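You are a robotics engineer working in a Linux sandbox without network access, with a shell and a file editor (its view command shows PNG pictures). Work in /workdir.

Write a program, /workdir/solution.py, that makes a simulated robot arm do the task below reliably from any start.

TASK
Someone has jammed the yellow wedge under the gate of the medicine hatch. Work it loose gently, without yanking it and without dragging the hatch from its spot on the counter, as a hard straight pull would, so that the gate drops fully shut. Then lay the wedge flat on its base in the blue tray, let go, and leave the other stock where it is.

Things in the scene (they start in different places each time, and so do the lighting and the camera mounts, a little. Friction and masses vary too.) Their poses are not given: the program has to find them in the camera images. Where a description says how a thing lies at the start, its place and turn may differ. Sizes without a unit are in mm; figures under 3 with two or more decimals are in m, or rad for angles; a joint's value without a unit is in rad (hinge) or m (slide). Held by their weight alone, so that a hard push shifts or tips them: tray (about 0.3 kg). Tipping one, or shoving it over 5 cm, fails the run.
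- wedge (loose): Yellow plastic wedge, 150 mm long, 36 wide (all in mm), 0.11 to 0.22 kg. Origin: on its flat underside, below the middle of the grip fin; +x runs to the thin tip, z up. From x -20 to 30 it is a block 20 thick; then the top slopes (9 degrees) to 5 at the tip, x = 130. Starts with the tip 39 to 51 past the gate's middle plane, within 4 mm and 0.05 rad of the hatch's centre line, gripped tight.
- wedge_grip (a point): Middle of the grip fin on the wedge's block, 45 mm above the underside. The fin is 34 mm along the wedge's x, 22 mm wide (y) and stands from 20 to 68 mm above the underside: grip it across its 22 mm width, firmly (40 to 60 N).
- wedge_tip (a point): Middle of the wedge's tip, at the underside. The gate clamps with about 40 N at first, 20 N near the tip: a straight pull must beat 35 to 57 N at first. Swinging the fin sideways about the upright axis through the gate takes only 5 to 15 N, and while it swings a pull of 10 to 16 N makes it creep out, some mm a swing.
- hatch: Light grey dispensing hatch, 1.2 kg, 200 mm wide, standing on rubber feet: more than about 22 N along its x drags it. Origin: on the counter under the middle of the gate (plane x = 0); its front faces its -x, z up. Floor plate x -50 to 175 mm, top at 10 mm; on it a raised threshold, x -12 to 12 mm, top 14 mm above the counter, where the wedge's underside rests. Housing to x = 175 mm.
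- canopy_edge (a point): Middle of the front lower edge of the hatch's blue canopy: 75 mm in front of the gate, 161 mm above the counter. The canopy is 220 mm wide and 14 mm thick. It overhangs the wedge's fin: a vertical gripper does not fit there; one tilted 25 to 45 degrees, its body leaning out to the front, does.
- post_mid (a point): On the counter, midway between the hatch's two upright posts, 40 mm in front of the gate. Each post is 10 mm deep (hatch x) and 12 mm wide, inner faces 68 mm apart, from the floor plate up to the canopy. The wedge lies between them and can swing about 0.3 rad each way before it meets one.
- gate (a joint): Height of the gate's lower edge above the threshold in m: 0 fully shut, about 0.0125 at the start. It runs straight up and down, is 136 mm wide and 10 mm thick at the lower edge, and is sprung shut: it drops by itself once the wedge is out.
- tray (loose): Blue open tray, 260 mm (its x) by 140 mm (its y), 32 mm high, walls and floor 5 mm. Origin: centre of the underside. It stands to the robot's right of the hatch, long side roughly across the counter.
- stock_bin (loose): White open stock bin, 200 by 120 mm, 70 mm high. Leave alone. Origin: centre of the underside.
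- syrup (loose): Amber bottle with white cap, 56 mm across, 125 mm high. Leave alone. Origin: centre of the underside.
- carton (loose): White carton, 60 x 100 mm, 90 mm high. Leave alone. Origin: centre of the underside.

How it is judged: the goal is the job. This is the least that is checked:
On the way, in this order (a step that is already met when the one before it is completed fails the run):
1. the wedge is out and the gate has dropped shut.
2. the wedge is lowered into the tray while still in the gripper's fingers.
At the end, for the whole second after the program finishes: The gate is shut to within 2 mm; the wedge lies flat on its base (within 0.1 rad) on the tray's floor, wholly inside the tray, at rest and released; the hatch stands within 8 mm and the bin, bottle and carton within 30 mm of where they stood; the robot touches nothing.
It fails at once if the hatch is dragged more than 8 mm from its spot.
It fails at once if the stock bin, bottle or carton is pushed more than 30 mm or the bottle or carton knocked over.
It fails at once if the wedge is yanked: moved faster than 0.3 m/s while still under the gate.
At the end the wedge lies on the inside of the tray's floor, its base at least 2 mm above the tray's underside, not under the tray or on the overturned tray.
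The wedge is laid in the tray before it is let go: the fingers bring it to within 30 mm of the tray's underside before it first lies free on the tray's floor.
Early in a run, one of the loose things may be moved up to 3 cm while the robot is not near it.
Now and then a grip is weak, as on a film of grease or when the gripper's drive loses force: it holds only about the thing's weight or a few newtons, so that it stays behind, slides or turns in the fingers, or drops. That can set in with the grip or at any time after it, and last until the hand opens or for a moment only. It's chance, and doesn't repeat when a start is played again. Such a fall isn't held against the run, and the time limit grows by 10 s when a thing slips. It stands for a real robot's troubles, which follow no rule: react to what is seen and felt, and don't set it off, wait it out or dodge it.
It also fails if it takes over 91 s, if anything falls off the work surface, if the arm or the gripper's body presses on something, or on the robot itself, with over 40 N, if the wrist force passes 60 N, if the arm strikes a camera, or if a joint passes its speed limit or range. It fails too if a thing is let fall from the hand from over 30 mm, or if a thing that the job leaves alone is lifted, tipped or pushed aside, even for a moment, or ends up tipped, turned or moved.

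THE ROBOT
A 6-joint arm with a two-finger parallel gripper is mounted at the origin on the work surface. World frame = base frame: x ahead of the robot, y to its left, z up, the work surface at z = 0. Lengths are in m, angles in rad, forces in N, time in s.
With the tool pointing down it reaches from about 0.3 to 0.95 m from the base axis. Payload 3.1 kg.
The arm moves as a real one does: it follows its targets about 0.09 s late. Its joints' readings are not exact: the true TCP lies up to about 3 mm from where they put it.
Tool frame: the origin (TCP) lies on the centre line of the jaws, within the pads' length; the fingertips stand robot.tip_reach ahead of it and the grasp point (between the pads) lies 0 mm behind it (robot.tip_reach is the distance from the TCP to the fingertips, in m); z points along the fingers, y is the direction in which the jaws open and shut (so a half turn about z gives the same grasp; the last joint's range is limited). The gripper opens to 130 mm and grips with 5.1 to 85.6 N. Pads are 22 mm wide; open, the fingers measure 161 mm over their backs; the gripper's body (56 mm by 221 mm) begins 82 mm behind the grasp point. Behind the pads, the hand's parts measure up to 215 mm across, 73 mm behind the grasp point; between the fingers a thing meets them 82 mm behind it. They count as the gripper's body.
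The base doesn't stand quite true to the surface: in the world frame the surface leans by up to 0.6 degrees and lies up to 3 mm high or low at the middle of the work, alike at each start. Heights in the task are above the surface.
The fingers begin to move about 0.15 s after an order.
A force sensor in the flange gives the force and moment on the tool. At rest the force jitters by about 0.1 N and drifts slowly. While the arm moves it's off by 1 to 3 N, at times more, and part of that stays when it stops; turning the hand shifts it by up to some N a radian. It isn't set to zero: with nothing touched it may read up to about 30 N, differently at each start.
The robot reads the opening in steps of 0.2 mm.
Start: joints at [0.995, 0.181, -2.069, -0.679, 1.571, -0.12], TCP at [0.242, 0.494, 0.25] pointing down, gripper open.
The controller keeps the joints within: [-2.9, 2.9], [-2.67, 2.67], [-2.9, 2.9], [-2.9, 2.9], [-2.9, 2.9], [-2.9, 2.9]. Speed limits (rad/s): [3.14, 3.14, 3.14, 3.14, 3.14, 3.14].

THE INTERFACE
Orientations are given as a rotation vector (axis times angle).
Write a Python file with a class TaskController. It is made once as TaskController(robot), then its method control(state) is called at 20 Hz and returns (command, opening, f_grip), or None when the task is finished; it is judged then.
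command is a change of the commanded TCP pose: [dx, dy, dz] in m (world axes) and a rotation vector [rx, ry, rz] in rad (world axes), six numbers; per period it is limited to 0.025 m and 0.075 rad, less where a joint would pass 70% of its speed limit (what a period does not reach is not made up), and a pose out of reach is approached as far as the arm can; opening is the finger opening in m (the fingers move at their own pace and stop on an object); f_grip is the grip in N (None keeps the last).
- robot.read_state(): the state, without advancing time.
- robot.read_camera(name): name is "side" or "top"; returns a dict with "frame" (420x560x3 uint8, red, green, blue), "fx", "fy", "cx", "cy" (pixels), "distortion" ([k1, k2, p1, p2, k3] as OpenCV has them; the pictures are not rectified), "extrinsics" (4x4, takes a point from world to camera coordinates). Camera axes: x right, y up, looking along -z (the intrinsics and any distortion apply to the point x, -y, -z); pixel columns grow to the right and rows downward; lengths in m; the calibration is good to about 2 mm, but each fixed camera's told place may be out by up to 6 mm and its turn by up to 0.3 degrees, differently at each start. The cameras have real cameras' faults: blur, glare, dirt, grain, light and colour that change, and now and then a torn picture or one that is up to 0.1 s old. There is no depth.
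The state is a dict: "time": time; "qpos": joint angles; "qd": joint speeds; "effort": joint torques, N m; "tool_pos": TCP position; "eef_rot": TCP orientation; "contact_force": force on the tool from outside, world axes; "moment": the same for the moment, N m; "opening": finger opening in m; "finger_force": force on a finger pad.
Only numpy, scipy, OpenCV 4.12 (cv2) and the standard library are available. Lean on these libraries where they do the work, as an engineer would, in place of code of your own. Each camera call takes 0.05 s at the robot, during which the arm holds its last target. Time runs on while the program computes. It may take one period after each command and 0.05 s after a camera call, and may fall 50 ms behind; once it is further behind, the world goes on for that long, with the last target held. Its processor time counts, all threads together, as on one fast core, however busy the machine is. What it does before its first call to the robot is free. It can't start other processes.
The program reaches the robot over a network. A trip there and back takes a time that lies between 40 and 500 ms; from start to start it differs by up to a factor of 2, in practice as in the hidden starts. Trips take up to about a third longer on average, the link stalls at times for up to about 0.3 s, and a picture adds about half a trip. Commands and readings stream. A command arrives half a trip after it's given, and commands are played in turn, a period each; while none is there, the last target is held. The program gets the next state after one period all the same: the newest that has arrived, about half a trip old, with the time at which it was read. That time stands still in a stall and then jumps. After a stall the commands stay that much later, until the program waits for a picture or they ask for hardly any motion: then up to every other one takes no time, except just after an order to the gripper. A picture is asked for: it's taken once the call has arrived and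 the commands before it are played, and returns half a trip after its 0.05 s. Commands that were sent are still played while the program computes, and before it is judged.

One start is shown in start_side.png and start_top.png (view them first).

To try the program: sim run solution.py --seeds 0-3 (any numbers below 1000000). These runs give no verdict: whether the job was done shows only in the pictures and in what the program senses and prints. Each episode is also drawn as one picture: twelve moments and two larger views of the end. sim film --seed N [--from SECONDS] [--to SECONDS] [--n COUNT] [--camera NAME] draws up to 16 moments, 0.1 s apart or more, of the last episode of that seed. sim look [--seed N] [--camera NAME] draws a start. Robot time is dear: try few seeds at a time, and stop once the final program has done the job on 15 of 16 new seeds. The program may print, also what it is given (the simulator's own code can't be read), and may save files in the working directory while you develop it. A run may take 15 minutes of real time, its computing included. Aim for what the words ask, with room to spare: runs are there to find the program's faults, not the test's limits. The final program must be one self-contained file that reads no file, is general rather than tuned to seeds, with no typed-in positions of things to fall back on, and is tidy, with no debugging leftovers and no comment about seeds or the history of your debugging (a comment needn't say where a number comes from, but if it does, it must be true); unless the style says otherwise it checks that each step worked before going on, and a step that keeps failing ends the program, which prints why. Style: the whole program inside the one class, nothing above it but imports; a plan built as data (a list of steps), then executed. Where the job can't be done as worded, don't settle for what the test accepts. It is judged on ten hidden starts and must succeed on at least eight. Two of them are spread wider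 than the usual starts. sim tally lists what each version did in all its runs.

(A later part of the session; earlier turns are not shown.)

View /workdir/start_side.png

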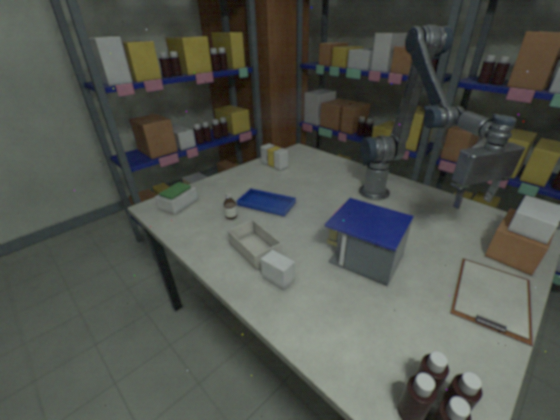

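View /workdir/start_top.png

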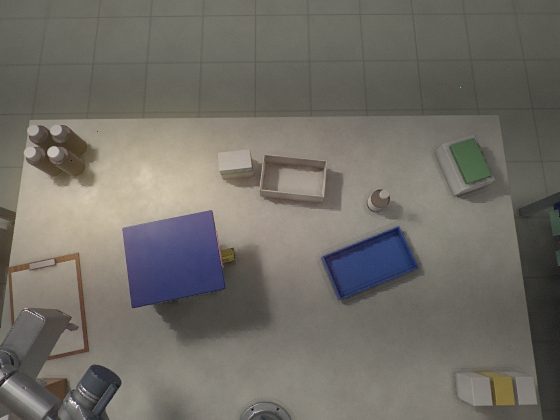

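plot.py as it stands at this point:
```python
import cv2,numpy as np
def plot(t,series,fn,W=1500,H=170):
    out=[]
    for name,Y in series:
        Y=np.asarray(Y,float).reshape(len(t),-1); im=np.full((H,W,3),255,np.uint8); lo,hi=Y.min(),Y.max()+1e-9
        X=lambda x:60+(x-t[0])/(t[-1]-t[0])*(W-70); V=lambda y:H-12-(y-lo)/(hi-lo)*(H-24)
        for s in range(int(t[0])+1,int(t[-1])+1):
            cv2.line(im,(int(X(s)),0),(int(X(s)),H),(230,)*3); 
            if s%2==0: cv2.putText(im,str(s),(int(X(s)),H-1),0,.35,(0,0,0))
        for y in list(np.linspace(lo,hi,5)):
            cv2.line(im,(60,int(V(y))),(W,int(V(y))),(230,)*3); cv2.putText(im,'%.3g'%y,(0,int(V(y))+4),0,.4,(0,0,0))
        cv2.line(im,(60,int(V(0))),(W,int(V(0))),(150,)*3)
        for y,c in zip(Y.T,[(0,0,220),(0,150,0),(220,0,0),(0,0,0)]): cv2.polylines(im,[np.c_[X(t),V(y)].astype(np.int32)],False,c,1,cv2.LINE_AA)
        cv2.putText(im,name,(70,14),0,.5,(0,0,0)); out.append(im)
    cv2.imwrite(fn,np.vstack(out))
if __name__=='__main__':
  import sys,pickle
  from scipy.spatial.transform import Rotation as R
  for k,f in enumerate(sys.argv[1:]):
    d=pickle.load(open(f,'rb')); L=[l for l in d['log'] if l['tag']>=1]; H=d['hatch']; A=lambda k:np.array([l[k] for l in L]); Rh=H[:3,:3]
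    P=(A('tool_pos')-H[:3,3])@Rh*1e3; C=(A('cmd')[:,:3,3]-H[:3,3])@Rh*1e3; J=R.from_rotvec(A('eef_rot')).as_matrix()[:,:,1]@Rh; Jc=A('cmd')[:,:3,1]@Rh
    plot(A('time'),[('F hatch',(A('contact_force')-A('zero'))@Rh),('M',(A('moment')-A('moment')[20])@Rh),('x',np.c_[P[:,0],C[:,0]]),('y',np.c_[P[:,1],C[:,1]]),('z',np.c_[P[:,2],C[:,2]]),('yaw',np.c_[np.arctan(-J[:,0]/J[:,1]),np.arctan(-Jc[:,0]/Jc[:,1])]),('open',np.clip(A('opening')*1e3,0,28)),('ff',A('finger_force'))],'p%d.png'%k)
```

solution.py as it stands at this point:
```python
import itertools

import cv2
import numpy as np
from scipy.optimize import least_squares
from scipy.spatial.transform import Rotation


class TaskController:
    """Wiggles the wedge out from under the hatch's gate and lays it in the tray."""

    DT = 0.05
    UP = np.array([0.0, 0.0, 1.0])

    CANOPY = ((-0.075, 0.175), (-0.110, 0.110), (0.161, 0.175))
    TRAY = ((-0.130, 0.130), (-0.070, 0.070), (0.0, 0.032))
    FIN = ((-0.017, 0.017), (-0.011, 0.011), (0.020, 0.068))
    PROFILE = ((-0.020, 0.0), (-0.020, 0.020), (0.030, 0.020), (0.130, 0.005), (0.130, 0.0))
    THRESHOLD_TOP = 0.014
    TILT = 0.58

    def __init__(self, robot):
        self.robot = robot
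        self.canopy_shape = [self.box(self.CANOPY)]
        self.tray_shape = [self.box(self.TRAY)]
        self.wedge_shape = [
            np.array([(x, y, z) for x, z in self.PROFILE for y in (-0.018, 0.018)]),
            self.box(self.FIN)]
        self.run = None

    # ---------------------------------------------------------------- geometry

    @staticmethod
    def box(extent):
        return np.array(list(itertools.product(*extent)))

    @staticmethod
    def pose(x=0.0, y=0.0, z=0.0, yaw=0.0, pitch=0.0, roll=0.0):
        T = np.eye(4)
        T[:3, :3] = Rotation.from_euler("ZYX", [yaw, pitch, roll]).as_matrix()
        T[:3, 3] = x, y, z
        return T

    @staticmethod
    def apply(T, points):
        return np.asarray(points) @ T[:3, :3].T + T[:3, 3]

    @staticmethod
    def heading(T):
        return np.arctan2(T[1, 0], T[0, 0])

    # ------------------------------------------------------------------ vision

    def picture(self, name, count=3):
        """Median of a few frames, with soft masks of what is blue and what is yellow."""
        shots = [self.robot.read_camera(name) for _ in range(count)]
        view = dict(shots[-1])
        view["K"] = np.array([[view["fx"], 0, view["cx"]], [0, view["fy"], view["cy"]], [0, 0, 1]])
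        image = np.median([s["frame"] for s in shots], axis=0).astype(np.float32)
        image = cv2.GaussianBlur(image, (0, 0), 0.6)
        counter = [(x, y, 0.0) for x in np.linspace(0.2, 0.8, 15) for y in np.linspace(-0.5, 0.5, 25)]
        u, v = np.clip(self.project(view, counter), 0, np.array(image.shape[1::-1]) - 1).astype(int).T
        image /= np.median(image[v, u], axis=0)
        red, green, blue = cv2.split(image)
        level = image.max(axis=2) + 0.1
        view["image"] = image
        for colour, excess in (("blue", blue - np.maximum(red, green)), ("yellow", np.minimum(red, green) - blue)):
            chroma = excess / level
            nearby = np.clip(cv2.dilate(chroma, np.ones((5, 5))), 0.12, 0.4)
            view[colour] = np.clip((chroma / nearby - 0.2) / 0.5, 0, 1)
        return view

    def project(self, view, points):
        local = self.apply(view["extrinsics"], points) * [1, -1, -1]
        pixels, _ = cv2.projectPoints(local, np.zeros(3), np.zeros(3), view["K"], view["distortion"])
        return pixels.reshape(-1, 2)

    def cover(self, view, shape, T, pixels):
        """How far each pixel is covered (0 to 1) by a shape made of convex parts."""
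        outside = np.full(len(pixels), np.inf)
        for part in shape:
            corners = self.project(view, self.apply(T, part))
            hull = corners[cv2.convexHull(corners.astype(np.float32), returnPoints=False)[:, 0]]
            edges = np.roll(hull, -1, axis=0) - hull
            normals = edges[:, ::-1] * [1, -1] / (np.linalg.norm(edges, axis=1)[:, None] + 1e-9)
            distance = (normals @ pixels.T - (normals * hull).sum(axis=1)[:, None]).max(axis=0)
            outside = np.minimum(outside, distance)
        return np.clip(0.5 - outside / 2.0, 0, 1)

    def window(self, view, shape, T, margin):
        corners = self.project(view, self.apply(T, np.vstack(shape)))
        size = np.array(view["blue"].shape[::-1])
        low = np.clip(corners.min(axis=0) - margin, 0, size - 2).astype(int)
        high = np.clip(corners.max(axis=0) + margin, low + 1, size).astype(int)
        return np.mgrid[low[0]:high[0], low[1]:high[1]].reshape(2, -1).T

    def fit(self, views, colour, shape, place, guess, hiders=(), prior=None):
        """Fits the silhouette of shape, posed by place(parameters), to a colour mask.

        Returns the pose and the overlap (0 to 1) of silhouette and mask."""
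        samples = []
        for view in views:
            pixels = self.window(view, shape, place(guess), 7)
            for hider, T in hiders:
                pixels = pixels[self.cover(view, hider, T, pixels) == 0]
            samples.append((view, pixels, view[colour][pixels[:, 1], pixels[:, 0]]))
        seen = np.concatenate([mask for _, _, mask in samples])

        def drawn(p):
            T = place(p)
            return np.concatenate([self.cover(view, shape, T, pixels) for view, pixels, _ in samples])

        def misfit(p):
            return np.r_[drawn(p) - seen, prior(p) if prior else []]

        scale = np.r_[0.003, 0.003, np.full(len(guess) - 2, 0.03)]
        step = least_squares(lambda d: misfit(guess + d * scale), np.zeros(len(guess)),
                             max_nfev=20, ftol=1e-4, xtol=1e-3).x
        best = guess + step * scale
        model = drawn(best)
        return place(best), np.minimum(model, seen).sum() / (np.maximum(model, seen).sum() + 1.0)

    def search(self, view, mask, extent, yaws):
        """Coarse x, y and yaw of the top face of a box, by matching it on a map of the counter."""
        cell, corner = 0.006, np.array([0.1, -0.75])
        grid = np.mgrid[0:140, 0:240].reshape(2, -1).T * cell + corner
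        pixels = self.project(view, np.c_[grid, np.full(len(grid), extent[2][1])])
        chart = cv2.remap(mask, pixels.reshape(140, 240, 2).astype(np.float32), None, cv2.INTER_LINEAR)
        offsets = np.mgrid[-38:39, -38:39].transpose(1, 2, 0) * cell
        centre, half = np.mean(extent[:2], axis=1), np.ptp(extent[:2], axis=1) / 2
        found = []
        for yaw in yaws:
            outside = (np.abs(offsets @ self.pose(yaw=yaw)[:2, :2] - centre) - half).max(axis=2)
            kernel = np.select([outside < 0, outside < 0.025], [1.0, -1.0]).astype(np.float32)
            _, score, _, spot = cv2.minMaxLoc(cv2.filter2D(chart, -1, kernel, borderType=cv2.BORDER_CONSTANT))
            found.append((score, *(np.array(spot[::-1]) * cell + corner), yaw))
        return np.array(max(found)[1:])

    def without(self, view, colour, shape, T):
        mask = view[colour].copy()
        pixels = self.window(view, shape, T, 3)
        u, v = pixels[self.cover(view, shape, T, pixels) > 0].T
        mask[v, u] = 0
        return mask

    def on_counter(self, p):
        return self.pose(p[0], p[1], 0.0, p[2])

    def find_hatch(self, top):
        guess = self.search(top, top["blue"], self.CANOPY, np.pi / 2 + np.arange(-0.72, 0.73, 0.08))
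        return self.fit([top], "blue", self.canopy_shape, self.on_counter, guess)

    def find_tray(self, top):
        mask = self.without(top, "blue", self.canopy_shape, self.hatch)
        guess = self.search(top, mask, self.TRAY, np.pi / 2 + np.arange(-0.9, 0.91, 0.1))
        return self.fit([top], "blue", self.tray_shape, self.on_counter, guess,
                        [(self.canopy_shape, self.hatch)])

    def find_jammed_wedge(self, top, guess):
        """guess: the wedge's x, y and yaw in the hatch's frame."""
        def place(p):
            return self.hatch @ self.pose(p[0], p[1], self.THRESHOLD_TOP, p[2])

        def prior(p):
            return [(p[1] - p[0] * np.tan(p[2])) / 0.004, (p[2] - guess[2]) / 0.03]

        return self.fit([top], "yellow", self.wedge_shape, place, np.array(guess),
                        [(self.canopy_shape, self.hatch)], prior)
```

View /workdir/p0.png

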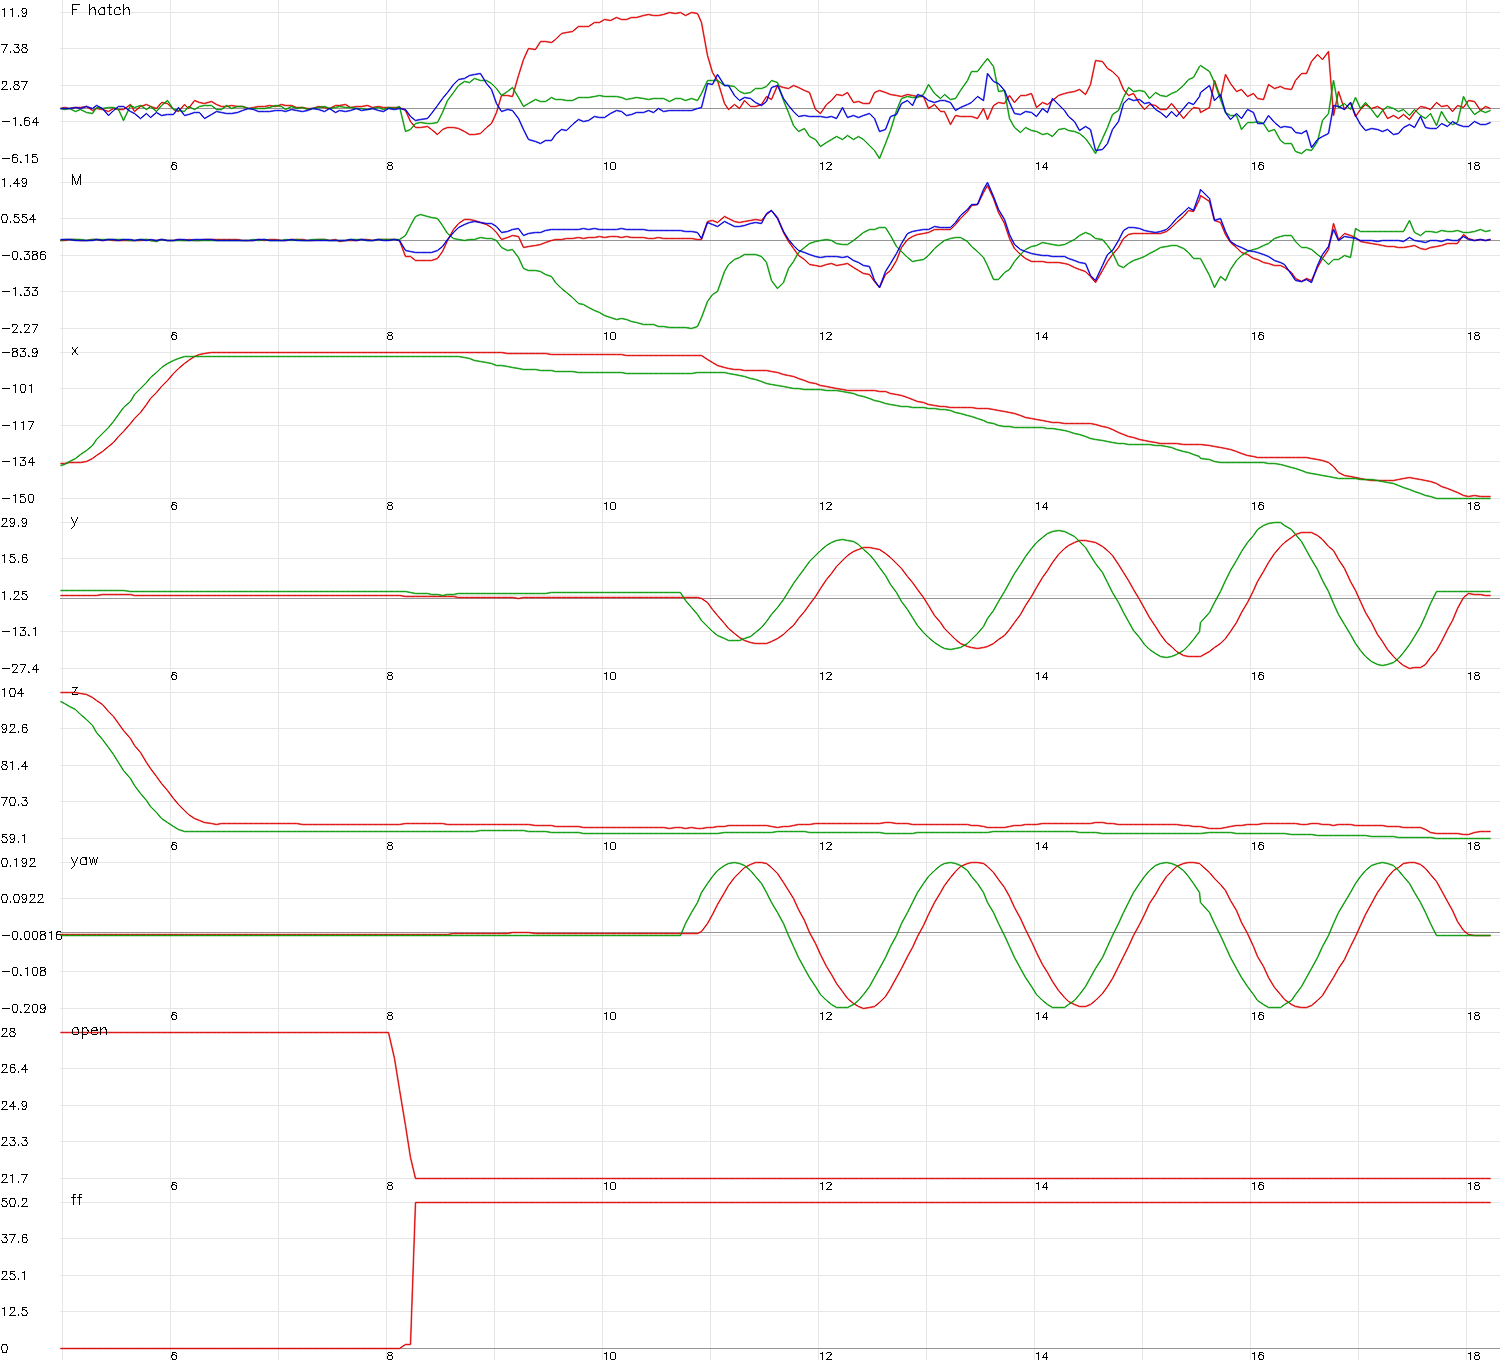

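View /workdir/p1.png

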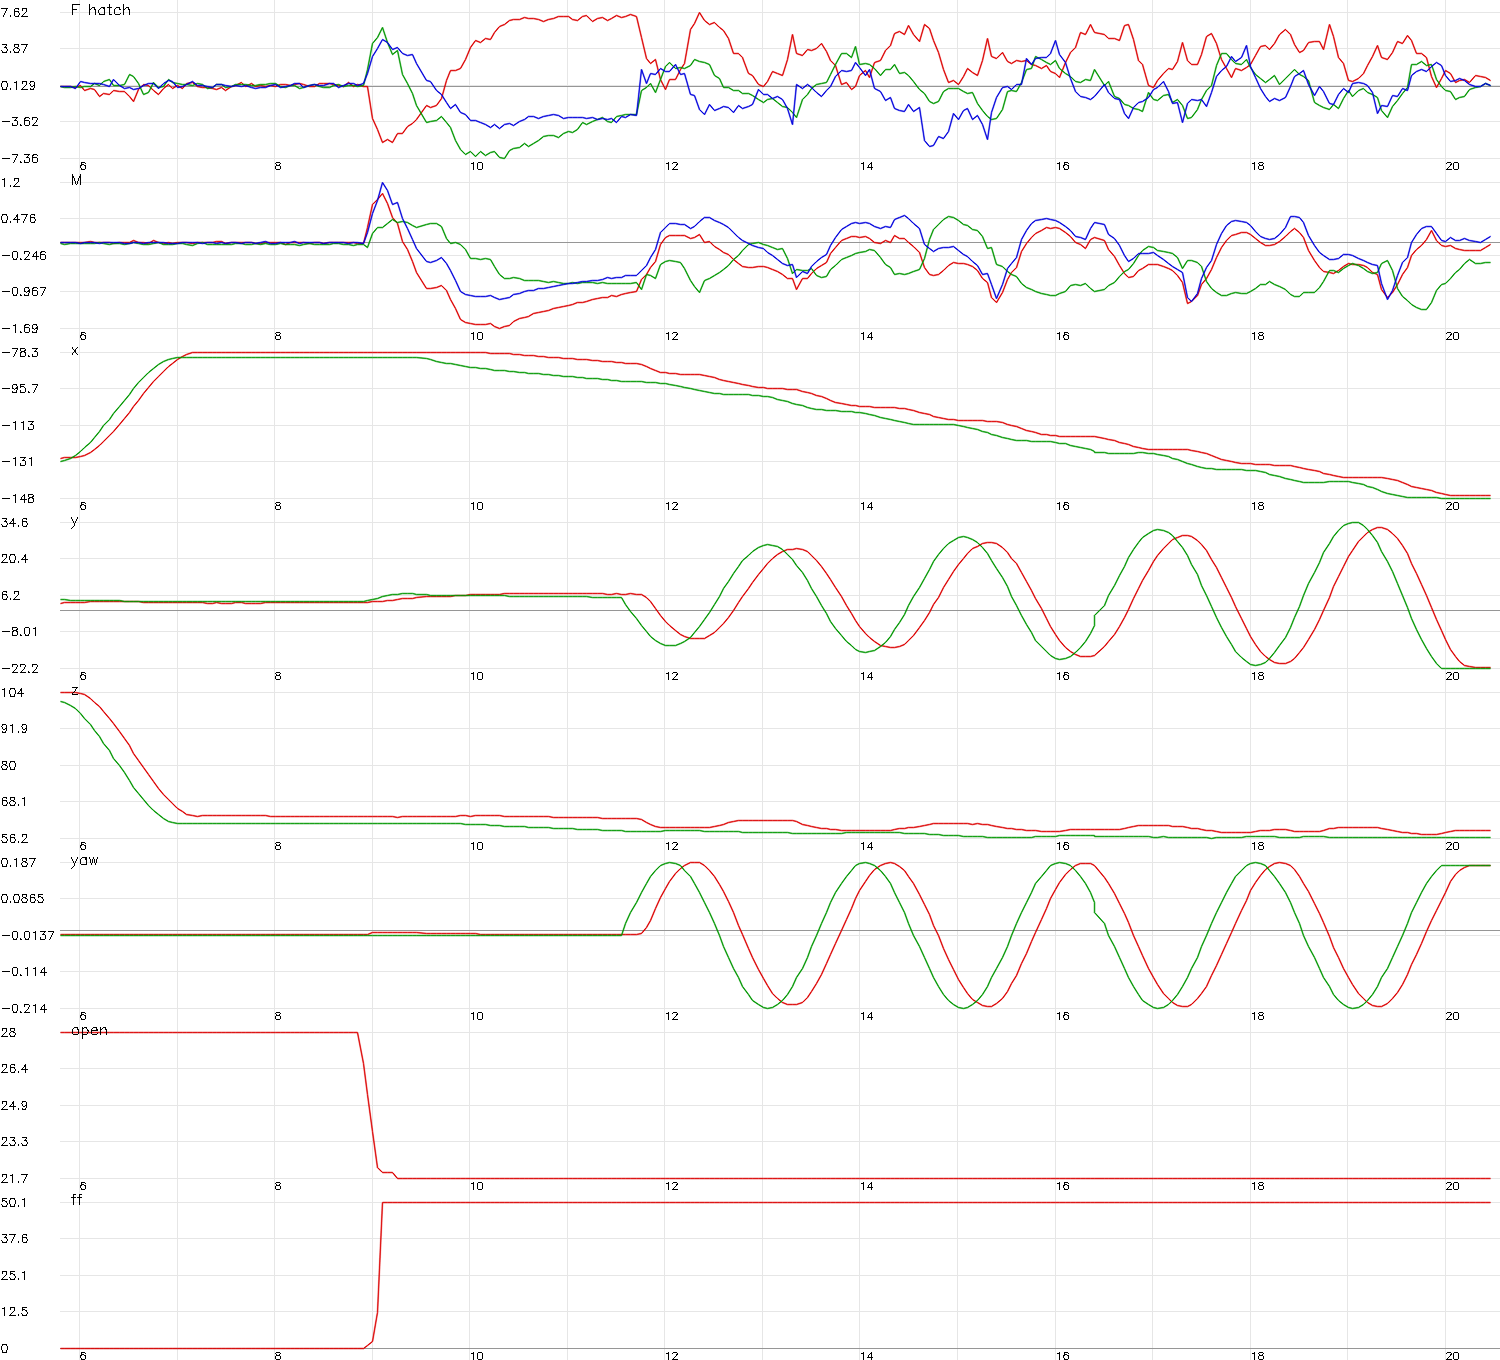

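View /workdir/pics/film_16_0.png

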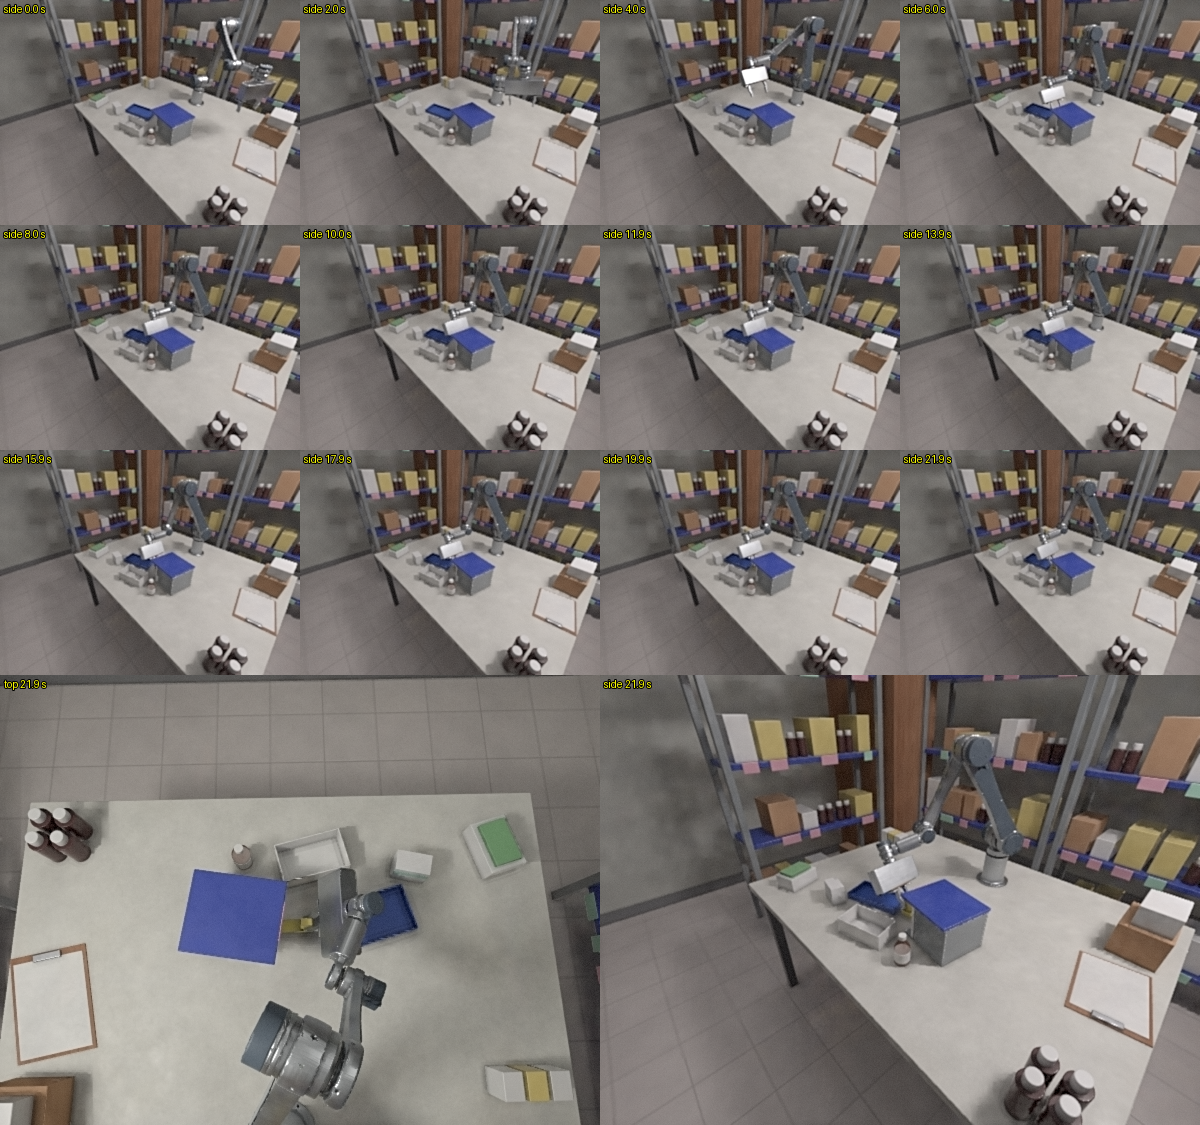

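```bash
cd /workdir; sim tally | tail -3; cat > solution.py <<'E'
import itertools

import cv2
import numpy as np
from scipy.optimize import least_squares
from scipy.spatial.transform import Rotation


class TaskController:
    """Wiggles the wedge out from under the hatch's gate and lays it in the tray.

    The plan is a list of steps. Each step is a generator that yields once a control period and
    raises RuntimeError if its check fails; the plan then goes back to the step named with it.
    Poses of things are 4x4 matrices. The hand's target is [x, y, z, yaw, tilt]: its jaws stay
    level, and the fingers point down, tilted towards the direction yaw.
    """

    DT = 0.05
    TRIES = 4
    TIME_LIMIT = 91.0

    # Shapes in their own frames, as (x, y, z) ranges; PROFILE is the wedge's body in x and z.
    CANOPY = ((-0.075, 0.175), (-0.110, 0.110), (0.161, 0.175))
    HOUSING = ((-0.012, 0.175), (-0.100, 0.100), (0.0, 0.161))
    PLATE = ((-0.050, 0.175), (-0.100, 0.100), (0.0, 0.010))
    THRESHOLD = ((-0.012, 0.012), (-0.100, 0.100), (0.0, 0.014))
    TRAY = ((-0.130, 0.130), (-0.070, 0.070), (0.0, 0.032))
    TRAY_FLOOR = ((-0.125, 0.125), (-0.065, 0.065), (0.0, 0.005))
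    HAND_BODY = ((-0.028, 0.028), (-0.111, 0.111), (-0.200, -0.073))
    FINGERS = ((-0.011, 0.011), (-0.027, 0.027), (-0.073, 0.011))
    FIN = ((-0.017, 0.017), (-0.011, 0.011), (0.020, 0.068))
    PROFILE = ((-0.020, 0.0), (-0.020, 0.020), (0.030, 0.020), (0.130, 0.005), (0.130, 0.0))
    WEDGE_WIDTH = 0.036
    TIP = 0.130
    WEDGE_MIDDLE = 0.055
    WEDGE_MASS_CENTRE = (0.028, 0.0, 0.019)
    GRIP_POINT = (-0.001, 0.0, 0.046)

    TILT_AT_HATCH = 0.62
    TILT_IN_THE_OPEN = 0.25
    TWIST_LIMIT = 2.6
    OPEN = 0.062
    GRIP = 55.0
    LIGHT_GRIP = 10.0
    PULL = 11.0
    SWING = 0.16
    SWING_PERIOD = 1.8
    CREEP_SPEED = 0.008
    YIELD_RATE = 0.0008  # m/s of giving way for each newton
    TRAVEL_HEIGHT = 0.26
    CARRY_HEIGHT = 0.050  # of the wedge's underside

    def __init__(self, robot):
        self.robot = robot
        self.canopy_shape = [self.box(self.CANOPY)]
        self.hatch_shape = [self.box(self.CANOPY), self.box(self.HOUSING)]
        self.tray_shape = [self.box(self.TRAY)]
        self.hand_shape = [self.box(self.HAND_BODY), self.box(self.FINGERS)]
        sides = (-self.WEDGE_WIDTH / 2, self.WEDGE_WIDTH / 2)
        self.wedge_shape = [np.array([(x, y, z) for x, z in self.PROFILE for y in sides]), self.box(self.FIN)]
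        self.plan = [
            # name, action, the step to go back to if it fails
            ("stand back", self.stand_back, "stand back"),
            ("survey", self.survey, "survey"),
            ("grip the fin", self.grip_fin, "stand back"),
            ("work the wedge loose", self.work_loose, "stand back"),
            ("lift it clear", self.lift_clear, "stand back"),
            ("check the hold and the tray", self.check_hold, "stand back"),
            ("carry it to the tray", self.carry, "stand back"),
            ("lay it down", self.lay_down, "stand back"),
            ("let go", self.stand_back, "let go"),
            ("check the result", self.check_result, "survey"),
        ]
        self.run = self.execute()
        self.state = self.home = self.target = self.sent = self.zero = None
        self.hatch = self.tray = self.wedge = None
        self.hold = None  # the hand's pose in the wedge's frame, while it grips
        self.aloft = False
        self.opening, self.grip = self.OPEN, self.LIGHT_GRIP

    def control(self, state):
        self.state = state
        if self.home is None:
            self.sent = self.measured()
            self.home = self.aim(self.sent)
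            self.target = self.home.copy()
        if next(self.run, "finished") == "finished":
            return None
        wanted = self.hand(self.target)
        shift = wanted[:3, 3] - self.sent[:3, 3]
        turn = Rotation.from_matrix(wanted[:3, :3] @ self.sent[:3, :3].T).as_rotvec()
        self.sent = wanted
        return np.r_[shift, turn], self.opening, self.grip

    def execute(self):
        names = [name for name, _, _ in self.plan]
        failures = dict.fromkeys(names, 0)
        index = 0
        while index < len(self.plan):
            name, action, fallback = self.plan[index]
            try:
                yield from action()
                index += 1
            except RuntimeError as reason:
                failures[name] += 1
                print(f"{self.state['time']:.1f} s: '{name}' failed: {reason}")
                if failures[name] >= self.TRIES:
                    print(f"Giving up: '{name}' failed {self.TRIES} times.")
                    return
                index = names.index(fallback)
        print(f"{self.state['time']:.1f} s: done, the wedge lies in the tray.")

    @staticmethod
    def require(condition, reason):
        if not condition:
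            raise RuntimeError(reason)

    # ------------------------------------------------------------------- steps

    def stand_back(self):
        """Sets down what is held, lets go and leaves the cameras a clear view."""
        if self.aloft and self.holding():
            yield from self.set_down()
        self.hold, self.aloft = None, False
        if np.allclose(self.target, self.home):
            return
        self.opening = self.OPEN
        yield from self.wait(0.7)
        self.require(self.state["opening"] > self.OPEN - 0.01, "the fingers did not open")
        if self.target[2] < self.TRAVEL_HEIGHT - 0.1:
            yield from self.move(self.backed_off(self.target), 0.12)
        yield from self.move(self.at_height(self.target, self.TRAVEL_HEIGHT), 0.3)
        yield from self.move(self.home, 0.45)
        yield from self.wait(0.2)

    def survey(self):
        yield
        top, side = self.picture("top"), self.picture("side")
        self.find_hatch(top)
        self.find_tray(top)
        self.find_wedge(top, side)

    def grip_fin(self):
        tilt = self.TILT_AT_HATCH if self.at_hatch(self.wedge) else self.TILT_IN_THE_OPEN
        self.require(self.wedge[2, 2] > 0.7, "the wedge lies on its side")
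        hold = self.pose(*self.GRIP_POINT, pitch=np.pi - tilt)
        if abs(self.twist(self.aim(self.wedge @ hold))) > self.TWIST_LIMIT:
            hold = hold @ self.pose(yaw=np.pi)
        grasp = self.aim(self.wedge @ hold)
        ready = self.backed_off(grasp)
        self.opening, self.grip = self.OPEN, self.LIGHT_GRIP
        yield from self.move(self.at_height(ready, self.TRAVEL_HEIGHT), 0.45)
        yield from self.settle()
        yield from self.move(ready, 0.25, max_force=20.0)
        yield from self.settle()
        yield from self.move(grasp, 0.08, max_force=9.0)
        yield from self.settle()

        # The hand gives way along the jaws, so that they centre on the fin instead of shoving it.
        jaw = self.hand(grasp)[:3, 1]
        for tick in range(56):
            self.opening = max(self.opening - 0.0016, 0.0)
            self.grip = self.GRIP if tick >= 44 else self.LIGHT_GRIP
            self.target[:3] += jaw * (self.force() @ jaw) * self.YIELD_RATE * self.DT
            yield
        width = self.state["opening"]
        self.require(abs(width - np.ptp(self.FIN[1])) < 0.005, f"the fingers closed to {width * 1000:.0f} mm")
        self.hold = hold

    def work_loose(self):
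        """Swings the wedge about the gate under a light pull until its tip is out."""
        start = self.relative(self.hatch, self.wedge)
        if not self.at_hatch(self.wedge) or self.tip_depth(self.wedge) < -0.02:
            return
        reach = -start[0, 3] / start[0, 0]
        gripped = self.hand(self.target) @ np.linalg.inv(self.hold)
        pivot = gripped @ self.pose(x=reach, yaw=-self.heading(start))
        bias, amplitude, phase, pull = self.heading(start), 0.0, 0.0, 0.0
        give = np.zeros(3)
        for _ in range(round(30.0 / self.DT)):
            self.require_hold()
            depth = self.TIP - reach + give[0]
            angle = bias + amplitude * np.sin(phase)
            force = self.force() @ (pivot @ self.pose(yaw=angle))[:3, :3]
            self.require(np.linalg.norm(force) < 25.0, "the wedge is blocked")
            pull += 0.3 * (force[0] - pull)
            stuck = depth > -0.003 or pull > 4.5
            if depth < -0.015 and not stuck and amplitude == 0.0:
                return
            amplitude = np.clip(amplitude + (0.2 if stuck else -0.15) * self.DT, 0.0, self.SWING)
            phase += 2 * np.pi * self.DT / self.SWING_PERIOD
            bias *= 0.96
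            speed = self.YIELD_RATE * np.array([force[0] - self.PULL, 0.3 * force[1], 0.4 * force[2]])
            give += np.clip(speed, -self.CREEP_SPEED, 2 * self.CREEP_SPEED) * self.DT
            wedge = pivot @ self.pose(0.0, give[1], give[2], angle) @ self.pose(x=give[0] - reach)
            self.target = self.aim(wedge @ self.hold)
            yield
        raise RuntimeError("the wedge does not come out")

    def lift_clear(self):
        """Lifts the wedge above the tray's rim and draws it out from the posts and the canopy."""
        wedge = self.held_wedge()
        x, y, z = wedge[:3, 3]
        height = self.CARRY_HEIGHT if self.at_hatch(wedge) else max(self.CARRY_HEIGHT, z + 0.015)
        lifted = self.pose(x, y, height, self.heading(wedge))
        self.aloft = True
        if self.at_hatch(wedge):
            yield from self.move(self.aim(lifted @ self.pose(x=-0.008) @ self.hold), 0.06, max_force=14.0)
            lifted = lifted @ self.pose(x=self.CANOPY[0][0] - 0.02 - self.tip_depth(wedge))
        yield from self.move(self.aim(lifted @ self.hold), 0.10, max_force=14.0)
        yield from self.wait(0.2)

    def check_hold(self):
        """Looks whether the wedge has slid or turned in the fingers, and where the tray is now."""
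        yield
        top = self.picture("top")
        wedge = self.held_wedge()
        hiders = [(self.hatch_shape, self.hatch), (self.hand_shape, self.hand(self.target))]
        seen, overlap = self.fit([top], "yellow", self.wedge_shape,
                                 lambda p: wedge @ self.pose(p[0], p[1], 0.0, p[2]), np.zeros(3), hiders)
        tip = self.apply(self.relative(wedge, seen), [self.TIP, 0.0, 0.0])
        self.follow_tray(top, hiders + [(self.wedge_shape, seen)])
        self.require_hold()
        self.require(overlap < 0.3 or abs(tip[0] - self.TIP) < 0.012, "the wedge has moved in the fingers")

    def carry(self):
        towards_base = -np.sign(self.tray[:2, 1] @ self.tray[:2, 3])
        spot = self.tray @ self.pose(y=0.012 * towards_base, z=self.held_wedge()[2, 3])
        options = [self.aim(spot @ self.pose(yaw=yaw) @ self.pose(x=-self.WEDGE_MIDDLE) @ self.hold)
                   for yaw in (0.0, np.pi)]
        goal = min(options, key=lambda t: (abs(self.twist(t)) > self.TWIST_LIMIT, abs(t[3] - self.target[3])))
        yield from self.move(goal, 0.2, turn_speed=0.8, max_force=14.0)

    def lay_down(self):
        yield from self.set_down()
        self.require_hold()
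        self.require(self.held_wedge()[2, 3] < 0.022, "the wedge rests above the tray's floor")

    def check_result(self):
        yield from self.survey()
        in_tray = self.relative(self.tray, self.wedge)
        corners = self.apply(in_tray, self.wedge_shape[0])
        self.require(self.inside(self.TRAY, corners).all(), "the wedge is not inside the tray")
        self.require(in_tray[2, 2] > np.cos(0.1), "the wedge does not lie flat")

    # ------------------------------------------------------------------ motion

    def wait(self, seconds):
        for _ in range(round(seconds / self.DT)):
            yield

    def settle(self):
        """Waits for the arm to stop, makes up what it is short of its target and zeroes the force."""
        yield from self.wait(0.25)
        for _ in range(20):
            if np.abs(self.state["qd"]).max() < 0.01:
                break
            yield
        reached = self.measured()
        self.require(np.linalg.norm(reached[:3, 3] - self.target[:3]) < 0.02, "the arm did not reach its target")
        self.sent = reached
        self.zero = self.state["contact_force"].copy()
        yield from self.wait(0.15)

    def move(self, goal, speed, turn_speed=1.3, max_force=None):
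        """Eased straight move with the given peak speeds; stops on a blow or if the wedge is lost."""
        start = self.target.copy()
        change = goal - start
        duration = 1.5 * max(np.linalg.norm(change[:3]) / speed, np.linalg.norm(change[3:]) / turn_speed, 0.2)
        for share in np.linspace(0, 1, int(duration / self.DT) + 2)[1:]:
            if self.hold is not None:
                self.require_hold()
            if max_force is not None:
                self.require(np.linalg.norm(self.force()) < max_force, "the hand met something")
            self.target = start + change * share ** 2 * (3 - 2 * share)
            yield

    def set_down(self):
        """Lowers the wedge until it bears on something; under a light grip it then turns flat."""
        yield from self.wait(0.4)
        rest = self.state["contact_force"][2]
        pressed = 0
        while pressed < 8 and self.holding():
            height = self.held_wedge()[2, 3]
            if height < -0.015:
                break
            push = self.state["contact_force"][2] - rest
            if push > 3.5:
                self.grip = 2 * self.LIGHT_GRIP
            pressed = pressed + 1 if push > 4.5 else 0
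            speed = 0.035 if height > 0.022 and push < 3.0 else min(0.002 * (6.0 - push), 0.012)
            self.target[2] -= speed * self.DT
            yield
        self.aloft = False

    def force(self):
        return self.state["contact_force"] - self.zero

    def holding(self):
        return self.state["opening"] > 0.015

    def require_hold(self):
        self.require(self.holding(), "the wedge slipped out of the fingers")

    def held_wedge(self):
        return self.hand(self.target) @ np.linalg.inv(self.hold)

    def measured(self):
        T = self.pose(*self.state["tool_pos"])
        T[:3, :3] = Rotation.from_rotvec(self.state["eef_rot"]).as_matrix()
        return T

    def hand(self, target):
        return self.pose(*target[:4], pitch=np.pi - target[4])

    def aim(self, T):
        """The target nearest a hand pose, its yaw unwrapped to suit the last joint's range."""
        azimuth = np.arctan2(T[1, 3], T[0, 3])
        yaw = azimuth + (np.arctan2(-T[0, 1], T[1, 1]) - azimuth) % (2 * np.pi)
        tilt = np.arctan2(T[:2, 2] @ [np.cos(yaw), np.sin(yaw)], -T[2, 2])
        return np.r_[T[:3, 3], yaw, tilt]

    @staticmethod
    def twist(target):
        """Roughly how far a target turns the last joint from the middle of its range."""
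        return target[3] - np.arctan2(target[1], target[0]) - np.pi

    def backed_off(self, target):
        return np.r_[target[:3] - 0.065 * self.hand(target)[:3, 2], target[3:]]

    @staticmethod
    def at_height(target, z):
        return np.r_[target[:2], z, target[3:]]

    # ---------------------------------------------------------------- geometry

    @staticmethod
    def box(extent):
        return np.array(list(itertools.product(*extent)))

    @staticmethod
    def inside(extent, points):
        low, high = np.transpose(extent[:2])
        return ((points[..., :2] > low) & (points[..., :2] < high)).all(axis=-1)

    @staticmethod
    def pose(x=0.0, y=0.0, z=0.0, yaw=0.0, pitch=0.0, roll=0.0):
        T = np.eye(4)
        T[:3, :3] = Rotation.from_euler("ZYX", [yaw, pitch, roll]).as_matrix()
        T[:3, 3] = x, y, z
        return T

    @staticmethod
    def apply(T, points):
        return np.asarray(points) @ T[:3, :3].T + T[:3, 3]

    @staticmethod
    def relative(frame, T):
        return np.linalg.inv(frame) @ T

    @staticmethod
    def heading(T):
        return np.arctan2(T[1, 0], T[0, 0])

    def on_counter(self, p):
        return self.pose(p[0], p[1], 0.0, p[2])

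    def tip_depth(self, wedge):
        """How far the wedge's tip is past the gate's middle plane."""
        return self.apply(self.relative(self.hatch, wedge), [self.TIP, 0.0, 0.0])[0]

    def at_hatch(self, wedge):
        """Whether the wedge's tip is under the canopy."""
        tip = self.apply(self.relative(self.hatch, wedge), [self.TIP, 0.0, 0.0])
        return bool(self.inside(self.CANOPY, tip))

    def ground(self, points):
        """Height of the counter, the hatch's floor or the tray under each point."""
        at_hatch = self.apply(np.linalg.inv(self.hatch), points)
        at_tray = self.apply(np.linalg.inv(self.tray), points)
        layers = [(self.THRESHOLD, at_hatch), (self.PLATE, at_hatch), (self.TRAY_FLOOR, at_tray), (self.TRAY, at_tray)]
        return np.select([self.inside(extent, p) for extent, p in layers], [extent[2][1] for extent, _ in layers])

    def resting(self, x, y, yaw, roll):
        """The pose with the lowest centre of mass for a loose wedge whose middle is above x, y."""
        centre = np.array([self.WEDGE_MIDDLE, 0.0, 0.015])
        along = np.linspace(self.PROFILE[0][0], self.TIP, 50)
        edges = [(s, side * 0.013, 0.0) for s in along for side in (-1, 1)] if roll == 0.0 else \
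            [(s, -np.sign(roll) * self.WEDGE_WIDTH / 2, 0.004) for s in along]
        poses = []
        for pitch in np.linspace(-0.5, 0.5, 41):
            T = self.pose(x, y, 0.0, yaw, pitch, roll) @ self.pose(*-centre)
            points = self.apply(T, edges)
            T[2, 3] += (self.ground(points) - points[:, 2]).max()
            poses.append(T)
        return min(poses, key=lambda T: self.apply(T, self.WEDGE_MASS_CENTRE)[2])

    # ------------------------------------------------------------------ vision

    def find_hatch(self, top):
        guess = self.search(top, top["blue"], self.CANOPY, np.pi / 2 + np.arange(-0.72, 0.73, 0.08))
        self.hatch, overlap = self.fit([top], "blue", self.canopy_shape, self.on_counter, guess)
        self.require(overlap > 0.6, "the hatch is not in view")

    def find_tray(self, top):
        hiders = [(self.canopy_shape, self.hatch)]
        mask = self.without(top, "blue", hiders)
        guess = self.search(top, mask, self.TRAY, np.pi / 2 + np.arange(-0.9, 0.91, 0.1))
        self.tray, overlap = self.fit([top], "blue", self.tray_shape, self.on_counter, guess, hiders)
        self.require(overlap > 0.5, "the tray is not in view")

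    def follow_tray(self, top, hiders):
        """Updates the tray's pose from a picture in which the arm may hide part of it."""
        before = self.tray
        self.tray, _ = self.fit([top], "blue", self.tray_shape, lambda p: before @ self.on_counter(p), np.zeros(3),
                                hiders, prior=lambda p: p / [0.015, 0.015, 0.1], doubt=0.25, margin=14)

    def find_wedge(self, top, side):
        """Tries the wedge jammed under the gate and lying loose, and keeps what fits best."""
        hiders = [(self.hatch_shape, self.hatch)]
        grid, pixels = self.counter_map(top, 0.03, 0.003)
        chart = cv2.remap(self.without(top, "yellow", hiders), pixels, None, cv2.INTER_LINEAR)
        chart[np.hypot(grid[..., 0], grid[..., 1]) > 0.8] = 0
        chart[grid[..., 0] < 0.22] = 0
        count, labels, stats, _ = cv2.connectedComponentsWithStats((chart > 0.5).astype(np.uint8))
        self.require(count > 1, "the wedge is not in view")
        blob = grid[labels == 1 + np.argmax(stats[1:, cv2.CC_STAT_AREA])]
        at_hatch = self.apply(np.linalg.inv(self.hatch), np.c_[blob, np.zeros(len(blob))])
        tail = at_hatch[:, 0].min()
        if tail > -0.16 and abs(at_hatch[:, 1].mean()) < 0.06:
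            wedge, overlap = self.fit_jammed(top, hiders, tail - self.PROFILE[0][0], at_hatch[:, 1].mean())
        else:
            wedge, overlap = self.fit_loose(top, side, hiders, blob)
        self.require(overlap > 0.3, "what is yellow does not look like the wedge")
        self.wedge = wedge

    def fit_jammed(self, top, hiders, x, y):
        def place(p):
            return self.hatch @ self.pose(p[0], p[1], self.THRESHOLD[2][1], p[2])

        def near_centre_line(p):
            return [(p[1] - p[0] * np.tan(p[2])) / 0.003, p[2] / 0.08]

        return self.fit([top], "yellow", self.wedge_shape, place, np.array([x, y, 0.0]), hiders, near_centre_line)

    def fit_loose(self, top, side, hiders, blob):
        middle = blob.mean(axis=0)
        axis = np.linalg.svd(blob - middle, full_matrices=False)[2][0]
        found = []
        for turn, roll in itertools.product((0.0, np.pi), (0.0, 1.7, -1.7)):
            p = np.r_[middle, np.arctan2(axis[1], axis[0]) + turn]
            for _ in range(2):
                lying = self.relative(self.on_counter(p), self.resting(*p, roll))
                T, overlap = self.fit([top], "yellow", self.wedge_shape, lambda q: self.on_counter(q) @ lying, p, hiders)
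                frame = T @ np.linalg.inv(lying)
                p = np.r_[frame[:2, 3], self.heading(frame)]
            _, support = self.fit([side], "yellow", self.wedge_shape, lambda q: self.on_counter(q) @ lying, p, hiders,
                                  prior=lambda q: (q - p) / [0.01, 0.01, 0.02])
            found.append((overlap + 0.5 * support, T, overlap))
        return max(found, key=lambda entry: entry[0])[1:]

    def picture(self, name):
        """The median of three frames, with soft masks of what is blue and what is yellow."""
        shots = [self.robot.read_camera(name) for _ in range(3)]
        view = dict(shots[-1])
        view["K"] = np.array([[view["fx"], 0, view["cx"]], [0, view["fy"], view["cy"]], [0, 0, 1]])
        image = np.median([shot["frame"] for shot in shots], axis=0).astype(np.float32)
        image = cv2.GaussianBlur(image, (0, 0), 0.6)
        counter = cv2.remap(image, self.counter_map(view, 0.0, 0.03)[1], None, cv2.INTER_NEAREST)
        image /= np.median(counter, axis=(0, 1)) + 1.0
        red, green, blue = cv2.split(image)
        for colour, excess in (("blue", blue - np.maximum(red, green)), ("yellow", np.minimum(red, green) - blue)):
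            chroma = excess / (image.max(axis=2) + 0.1)
            nearby = np.clip(cv2.dilate(chroma, np.ones((5, 5))), 0.12 if colour == "blue" else 0.2, 0.4)
            view[colour] = np.clip((chroma / nearby - 0.2) / 0.5, 0, 1)
        return view

    def project(self, view, points):
        local = self.apply(view["extrinsics"], points) * [1, -1, -1]
        pixels, _ = cv2.projectPoints(local, np.zeros(3), np.zeros(3), view["K"], view["distortion"])
        return pixels.reshape(-1, 2)

    def counter_map(self, view, height, cell):
        """A grid of x, y over the arm's workspace at some height, and its pixels in the view."""
        grid = np.mgrid[0.1:0.9:cell, -0.7:0.65:cell].transpose(1, 2, 0)
        points = np.c_[grid.reshape(-1, 2), np.full(grid[..., 0].size, height)]
        return grid, self.project(view, points).reshape(grid.shape).astype(np.float32)

    def search(self, view, mask, extent, yaws):
        """Coarse x, y and yaw of a box, by matching its top face on a map of the counter."""
        cell = 0.006
        grid, pixels = self.counter_map(view, extent[2][1], cell)
        chart = cv2.remap(mask, pixels, None, cv2.INTER_LINEAR)
        offsets = np.mgrid[-38:39, -38:39].transpose(1, 2, 0) * cell
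        centre, half = np.mean(extent[:2], axis=1), np.ptp(extent[:2], axis=1) / 2
        found = []
        for yaw in yaws:
            outside = (np.abs(offsets @ self.pose(yaw=yaw)[:2, :2] - centre) - half).max(axis=2)
            kernel = np.select([outside < 0, outside < 0.025], [1.0, -1.0]).astype(np.float32)
            _, score, _, spot = cv2.minMaxLoc(cv2.filter2D(chart, -1, kernel, borderType=cv2.BORDER_CONSTANT))
            found.append((score, *grid[spot[::-1]], yaw))
        return np.array(max(found)[1:])

    def fit(self, views, colour, shape, place, guess, hiders=(), prior=None, doubt=1.0, margin=7):
        """Fits the silhouette of a shape, posed by place([x, y, yaw]), to a colour mask.

        Pixels behind the hiders are left out; doubt weighs the pixels where the colour is missing.
        Returns the pose and the overlap (0 to 1) of silhouette and mask."""
        samples = []
        for view in views:
            pixels = self.window(view, shape, place(guess), margin)
            for hider, T in hiders:
                pixels = pixels[self.cover(view, hider, T, pixels) == 0]
            samples.append((view, pixels, view[colour][pixels[:, 1], pixels[:, 0]]))
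        seen = np.concatenate([mask for _, _, mask in samples])
        if len(seen) == 0:
            return place(guess), 0.0

        def drawn(p):
            T = place(p)
            return np.concatenate([self.cover(view, shape, T, pixels) for view, pixels, _ in samples])

        def misfit(p):
            error = drawn(p) - seen
            return np.r_[np.where(error > 0, doubt * error, error), prior(p) if prior else []]

        scale = np.array([0.003, 0.003, 0.03])
        step = least_squares(lambda d: misfit(guess + d * scale), np.zeros(3), max_nfev=20, ftol=1e-4, xtol=1e-3).x
        best = guess + step * scale
        model = drawn(best)
        return place(best), np.minimum(model, seen).sum() / (np.maximum(model, seen).sum() + 1.0)

    def cover(self, view, shape, T, pixels):
        """How far each pixel is covered (0 to 1) by a shape made of convex parts."""
        outside = np.full(len(pixels), np.inf)
        for part in shape:
            corners = self.project(view, self.apply(T, part))
            hull = corners[cv2.convexHull(corners.astype(np.float32), returnPoints=False)[:, 0]]
            edges = np.roll(hull, -1, axis=0) - hull
            normals = edges[:, ::-1] * [1, -1] / (np.linalg.norm(edges, axis=1)[:, None] + 1e-9)
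            distance = (normals @ pixels.T - (normals * hull).sum(axis=1)[:, None]).max(axis=0)
            outside = np.minimum(outside, distance)
        return np.clip(0.5 - outside / 2.0, 0, 1)

    def window(self, view, shape, T, margin):
        """The pixels of the bounding box round a shape."""
        corners = self.project(view, self.apply(T, np.vstack(shape)))
        size = np.array(view["frame"].shape[1::-1])
        low = np.clip(corners.min(axis=0) - margin, 0, size - 2).astype(int)
        high = np.clip(corners.max(axis=0) + margin, low + 1, size).astype(int)
        return np.mgrid[low[0]:high[0], low[1]:high[1]].reshape(2, -1).T

    def without(self, view, colour, hiders):
        mask = view[colour].copy()
        for shape, T in hiders:
            pixels = self.window(view, shape, T, 3)
            u, v = pixels[self.cover(view, shape, T, pixels) > 0].T
            mask[v, u] = 0
        return mask
E
cat > dev_tail.py <<'E'

Base=TaskController
import pickle,os
class Rec:
    def __init__(s,r,c): s.r=r;s.c=c
    def read_camera(s,n):
        v=s.r.read_camera(n); s.c.pics.append((s.c.tag,n,v,dict(target=s.c.target.copy(),hold=s.c.hold,hatch=s.c.hatch,tray=s.c.tray,time=s.c.state['time']))); return v
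class TaskController(Base):
    def __init__(s,r):
        s.pics=[];s.log=[];s.tag='';s.h0=None
        super().__init__(Rec(r,s))
        def wrap(n,a):
            def g():
                s.tag=n; t0=s.state['time']
                yield from s.inject(n,a())
                f=lambda T:np.round([*(T[:3,3]*1e3),s.heading(T)*1e3]).astype(int)
                if n in('survey','check the result'):
                    if s.h0 is None: s.h0=s.hatch; s.t0=s.tray; print('ID %.3f'%s.h0[0,3],'hatch',f(s.hatch),'tray',f(s.tray))
                    print('%.1f'%t0,n,'dhatch',f(s.relative(s.h0,s.hatch)),'dtray',f(s.relative(s.t0,s.tray)),'w/h',f(s.relative(s.hatch,s.wedge)),'w/t',f(s.relative(s.tray,s.wedge)),np.round(s.wedge[2,:3],2))
                if n in('grip the fin','work the wedge loose'): print('%.1f'%s.state['time'],n,f(s.relative(s.hatch,s.held_wedge())))
                if n.startswith('check the hold'): print('%.1f'%t0,'dtray',f(s.relative(s.t0,s.tray)),'hold',s.lastfit)
                if n=='lay it down': print('%.1f'%s.state['time'],n,f(s.relative(s.tray,s.held_wedge())))
            return g
        s.plan=[(n,wrap(n,a),b) for n,a,b in s.plan]
    def inject(s,n,g): yield from g
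    def fit(s,*a,**k):
        T,o=super().fit(*a,**k)
        if s.hold is not None and a[1]=='yellow': s.lastfit=(np.round(s.apply(s.relative(s.held_wedge(),T),[.13,0,0])*1e3,1),round(float(o),2))
        return T,o
    def control(s,st):
        r=super().control(st)
        s.log.append(dict(st,cmd=s.hand(s.target),tag=s.tag,zero=st['contact_force'] if s.zero is None else s.zero))
        if r is None: pickle.dump(dict(log=s.log,hatch=s.h0,pics=s.pics),open('data/r_%.3f.pkl'%s.h0[0,3],'wb'))
        return r
E
sed -i "s/if l\['tag'\]>=1/if l['tag'] not in ('stand back','survey','let go','check the result') and l['tool_pos'][2]<.13/" plot.py
cat solution.py dev_tail.py > dev.py; sim run dev.py --seeds 2-5
```

```text
version 2, grab.py: 12 runs, on seeds 2-13; peak wrist force 0 N, highest fall 0 mm, largest shift of a thing to be left alone 0 mm
version 3, exp.py: 2 runs, on seeds 0-1; peak wrist force 12 N, highest fall 0 mm, largest shift of a thing to be left alone 0 mm
The program as it stands hasn't run.
seed 2: ran (35.89 s, 0.82 s of it while the program computed)
  peaks (forces smoothed over 0.04 s; joint_speed as a share of its limit): {'wrist_N': 16.75, 'joint_speed': 0.37}
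  printed:
    ID 0.552 hatch [ 552  140    0 1454] tray [ 497 -246    0 1581]
    0.0 survey dhatch [0 0 0 0] dtray [0 0 0 0] w/h [-83  -3  14  27] w/t [ 303  -51   14 -100] [0. 0. 1.]
    10.6 grip the fin [-83  -1  14  27]
    19.7 work the wedge loose [-146    1   13    0]
    21.9 dtray [ 11 -16   0   0] hold (array([128.9,  -4.1,  -0. ]), 0.96)
    27.2 lay it down [-55  12  11   0]
    32.9 check the result dhatch [0 0 0 1] dtray [ 10 -15   0   1] w/h [-433   -3    5  131] w/t [-55   8   5   4] [0. 0. 1.]
    33.0 s: done, the wedge lies in the tray.
seed 3: stopped at 4.88 s: the program stopped with an error, or used up its computing time (4.88 s, 1.42 s of it while the program computed)
  peaks (forces smoothed over 0.04 s; joint_speed as a share of its limit): {'wrist_N': 0.28, 'joint_speed': 0.01}
  printed:
    Traceback (most recent call last):
      File "/workdir/dev.py", line 592, in control
        if r is None: pickle.dump(dict(log=s.log,hatch=s.h0,pics=s.pics),open('data/r_%.3f.pkl'%s.h0[0,3],'wb'))
                                                                                                ~~~~^^^^^
    TypeError: 'NoneType' object is not subscriptable
    0.0 s: 'survey' failed: what is yellow does not look like the wedge
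    1.4 s: 'survey' failed: what is yellow does not look like the wedge
    2.8 s: 'survey' failed: what is yellow does not look like the wedge
    4.0 s: 'survey' failed: what is yellow does not look like the wedge
    Giving up: 'survey' failed 4 times.
seed 4: ran (43.09 s, 0.94 s of it while the program computed)
  peaks (forces smoothed over 0.04 s; joint_speed as a share of its limit): {'wrist_N': 32.46, 'joint_speed': 0.35}
  printed:
    ID 0.574 hatch [ 574  236    0 1443] tray [ 414 -127    0 1575]
    0.0 survey dhatch [0 0 0 0] dtray [0 0 0 0] w/h [-86   1  14  -2] w/t [ 277 -148   14 -134] [0. 0. 1.]
    11.3 grip the fin [-86   2  14  -2]
    20.7 work the wedge loose [-147    0   14    2]
    22.9 dtray [ -9 -18   0   1] hold (array([129.7,   4.5,  -0. ]), 0.96)
    34.5 lay it down [-55  12  15   0]
    40.2 check the result dhatch [0 0 0 0] dtray [ -9 -18   0   1] w/h [-439  108    5  115] w/t [-49  22   5 -18] [0. 0. 1.]
    40.2 s: done, the wedge lies in the tray.
seed 5: ran (36.02 s, 0.96 s of it while the program computed)
  peaks (forces smoothed over 0.04 s; joint_speed as a share of its limit): {'wrist_N': 13.89, 'joint_speed': 0.41}
  printed:
    ID 0.576 hatch [ 576   54    0 1568] tray [ 503 -330    0 1580]
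    0.0 survey dhatch [0 0 0 0] dtray [0 0 0 0] w/h [-86   0  14  -5] w/t [297 -75  14 -17] [0. 0. 1.]
    10.9 grip the fin [-86  -2  14  -5]
    19.5 work the wedge loose [-146   -3   14   -5]
    21.7 dtray [12 27  0 -7] hold (array([130. ,  -0.2,   0. ]), 0.96)
    27.2 lay it down [-55  12  11   0]
    32.9 check the result dhatch [0 0 0 0] dtray [12 26  0  0] w/h [-425  115    5   -4] w/t [-53  18   5 -15] [0. 0. 1.]
    33.0 s: done, the wedge lies in the tray.
seed 2 drawn, picture: /workdir/pics/film_20_2.png
seed 3 drawn, picture: /workdir/pics/film_20_3.png
seed 4 drawn, picture: /workdir/pics/film_20_4.png
seed 5 drawn, picture: /workdir/pics/film_20_5.png
4 run
```

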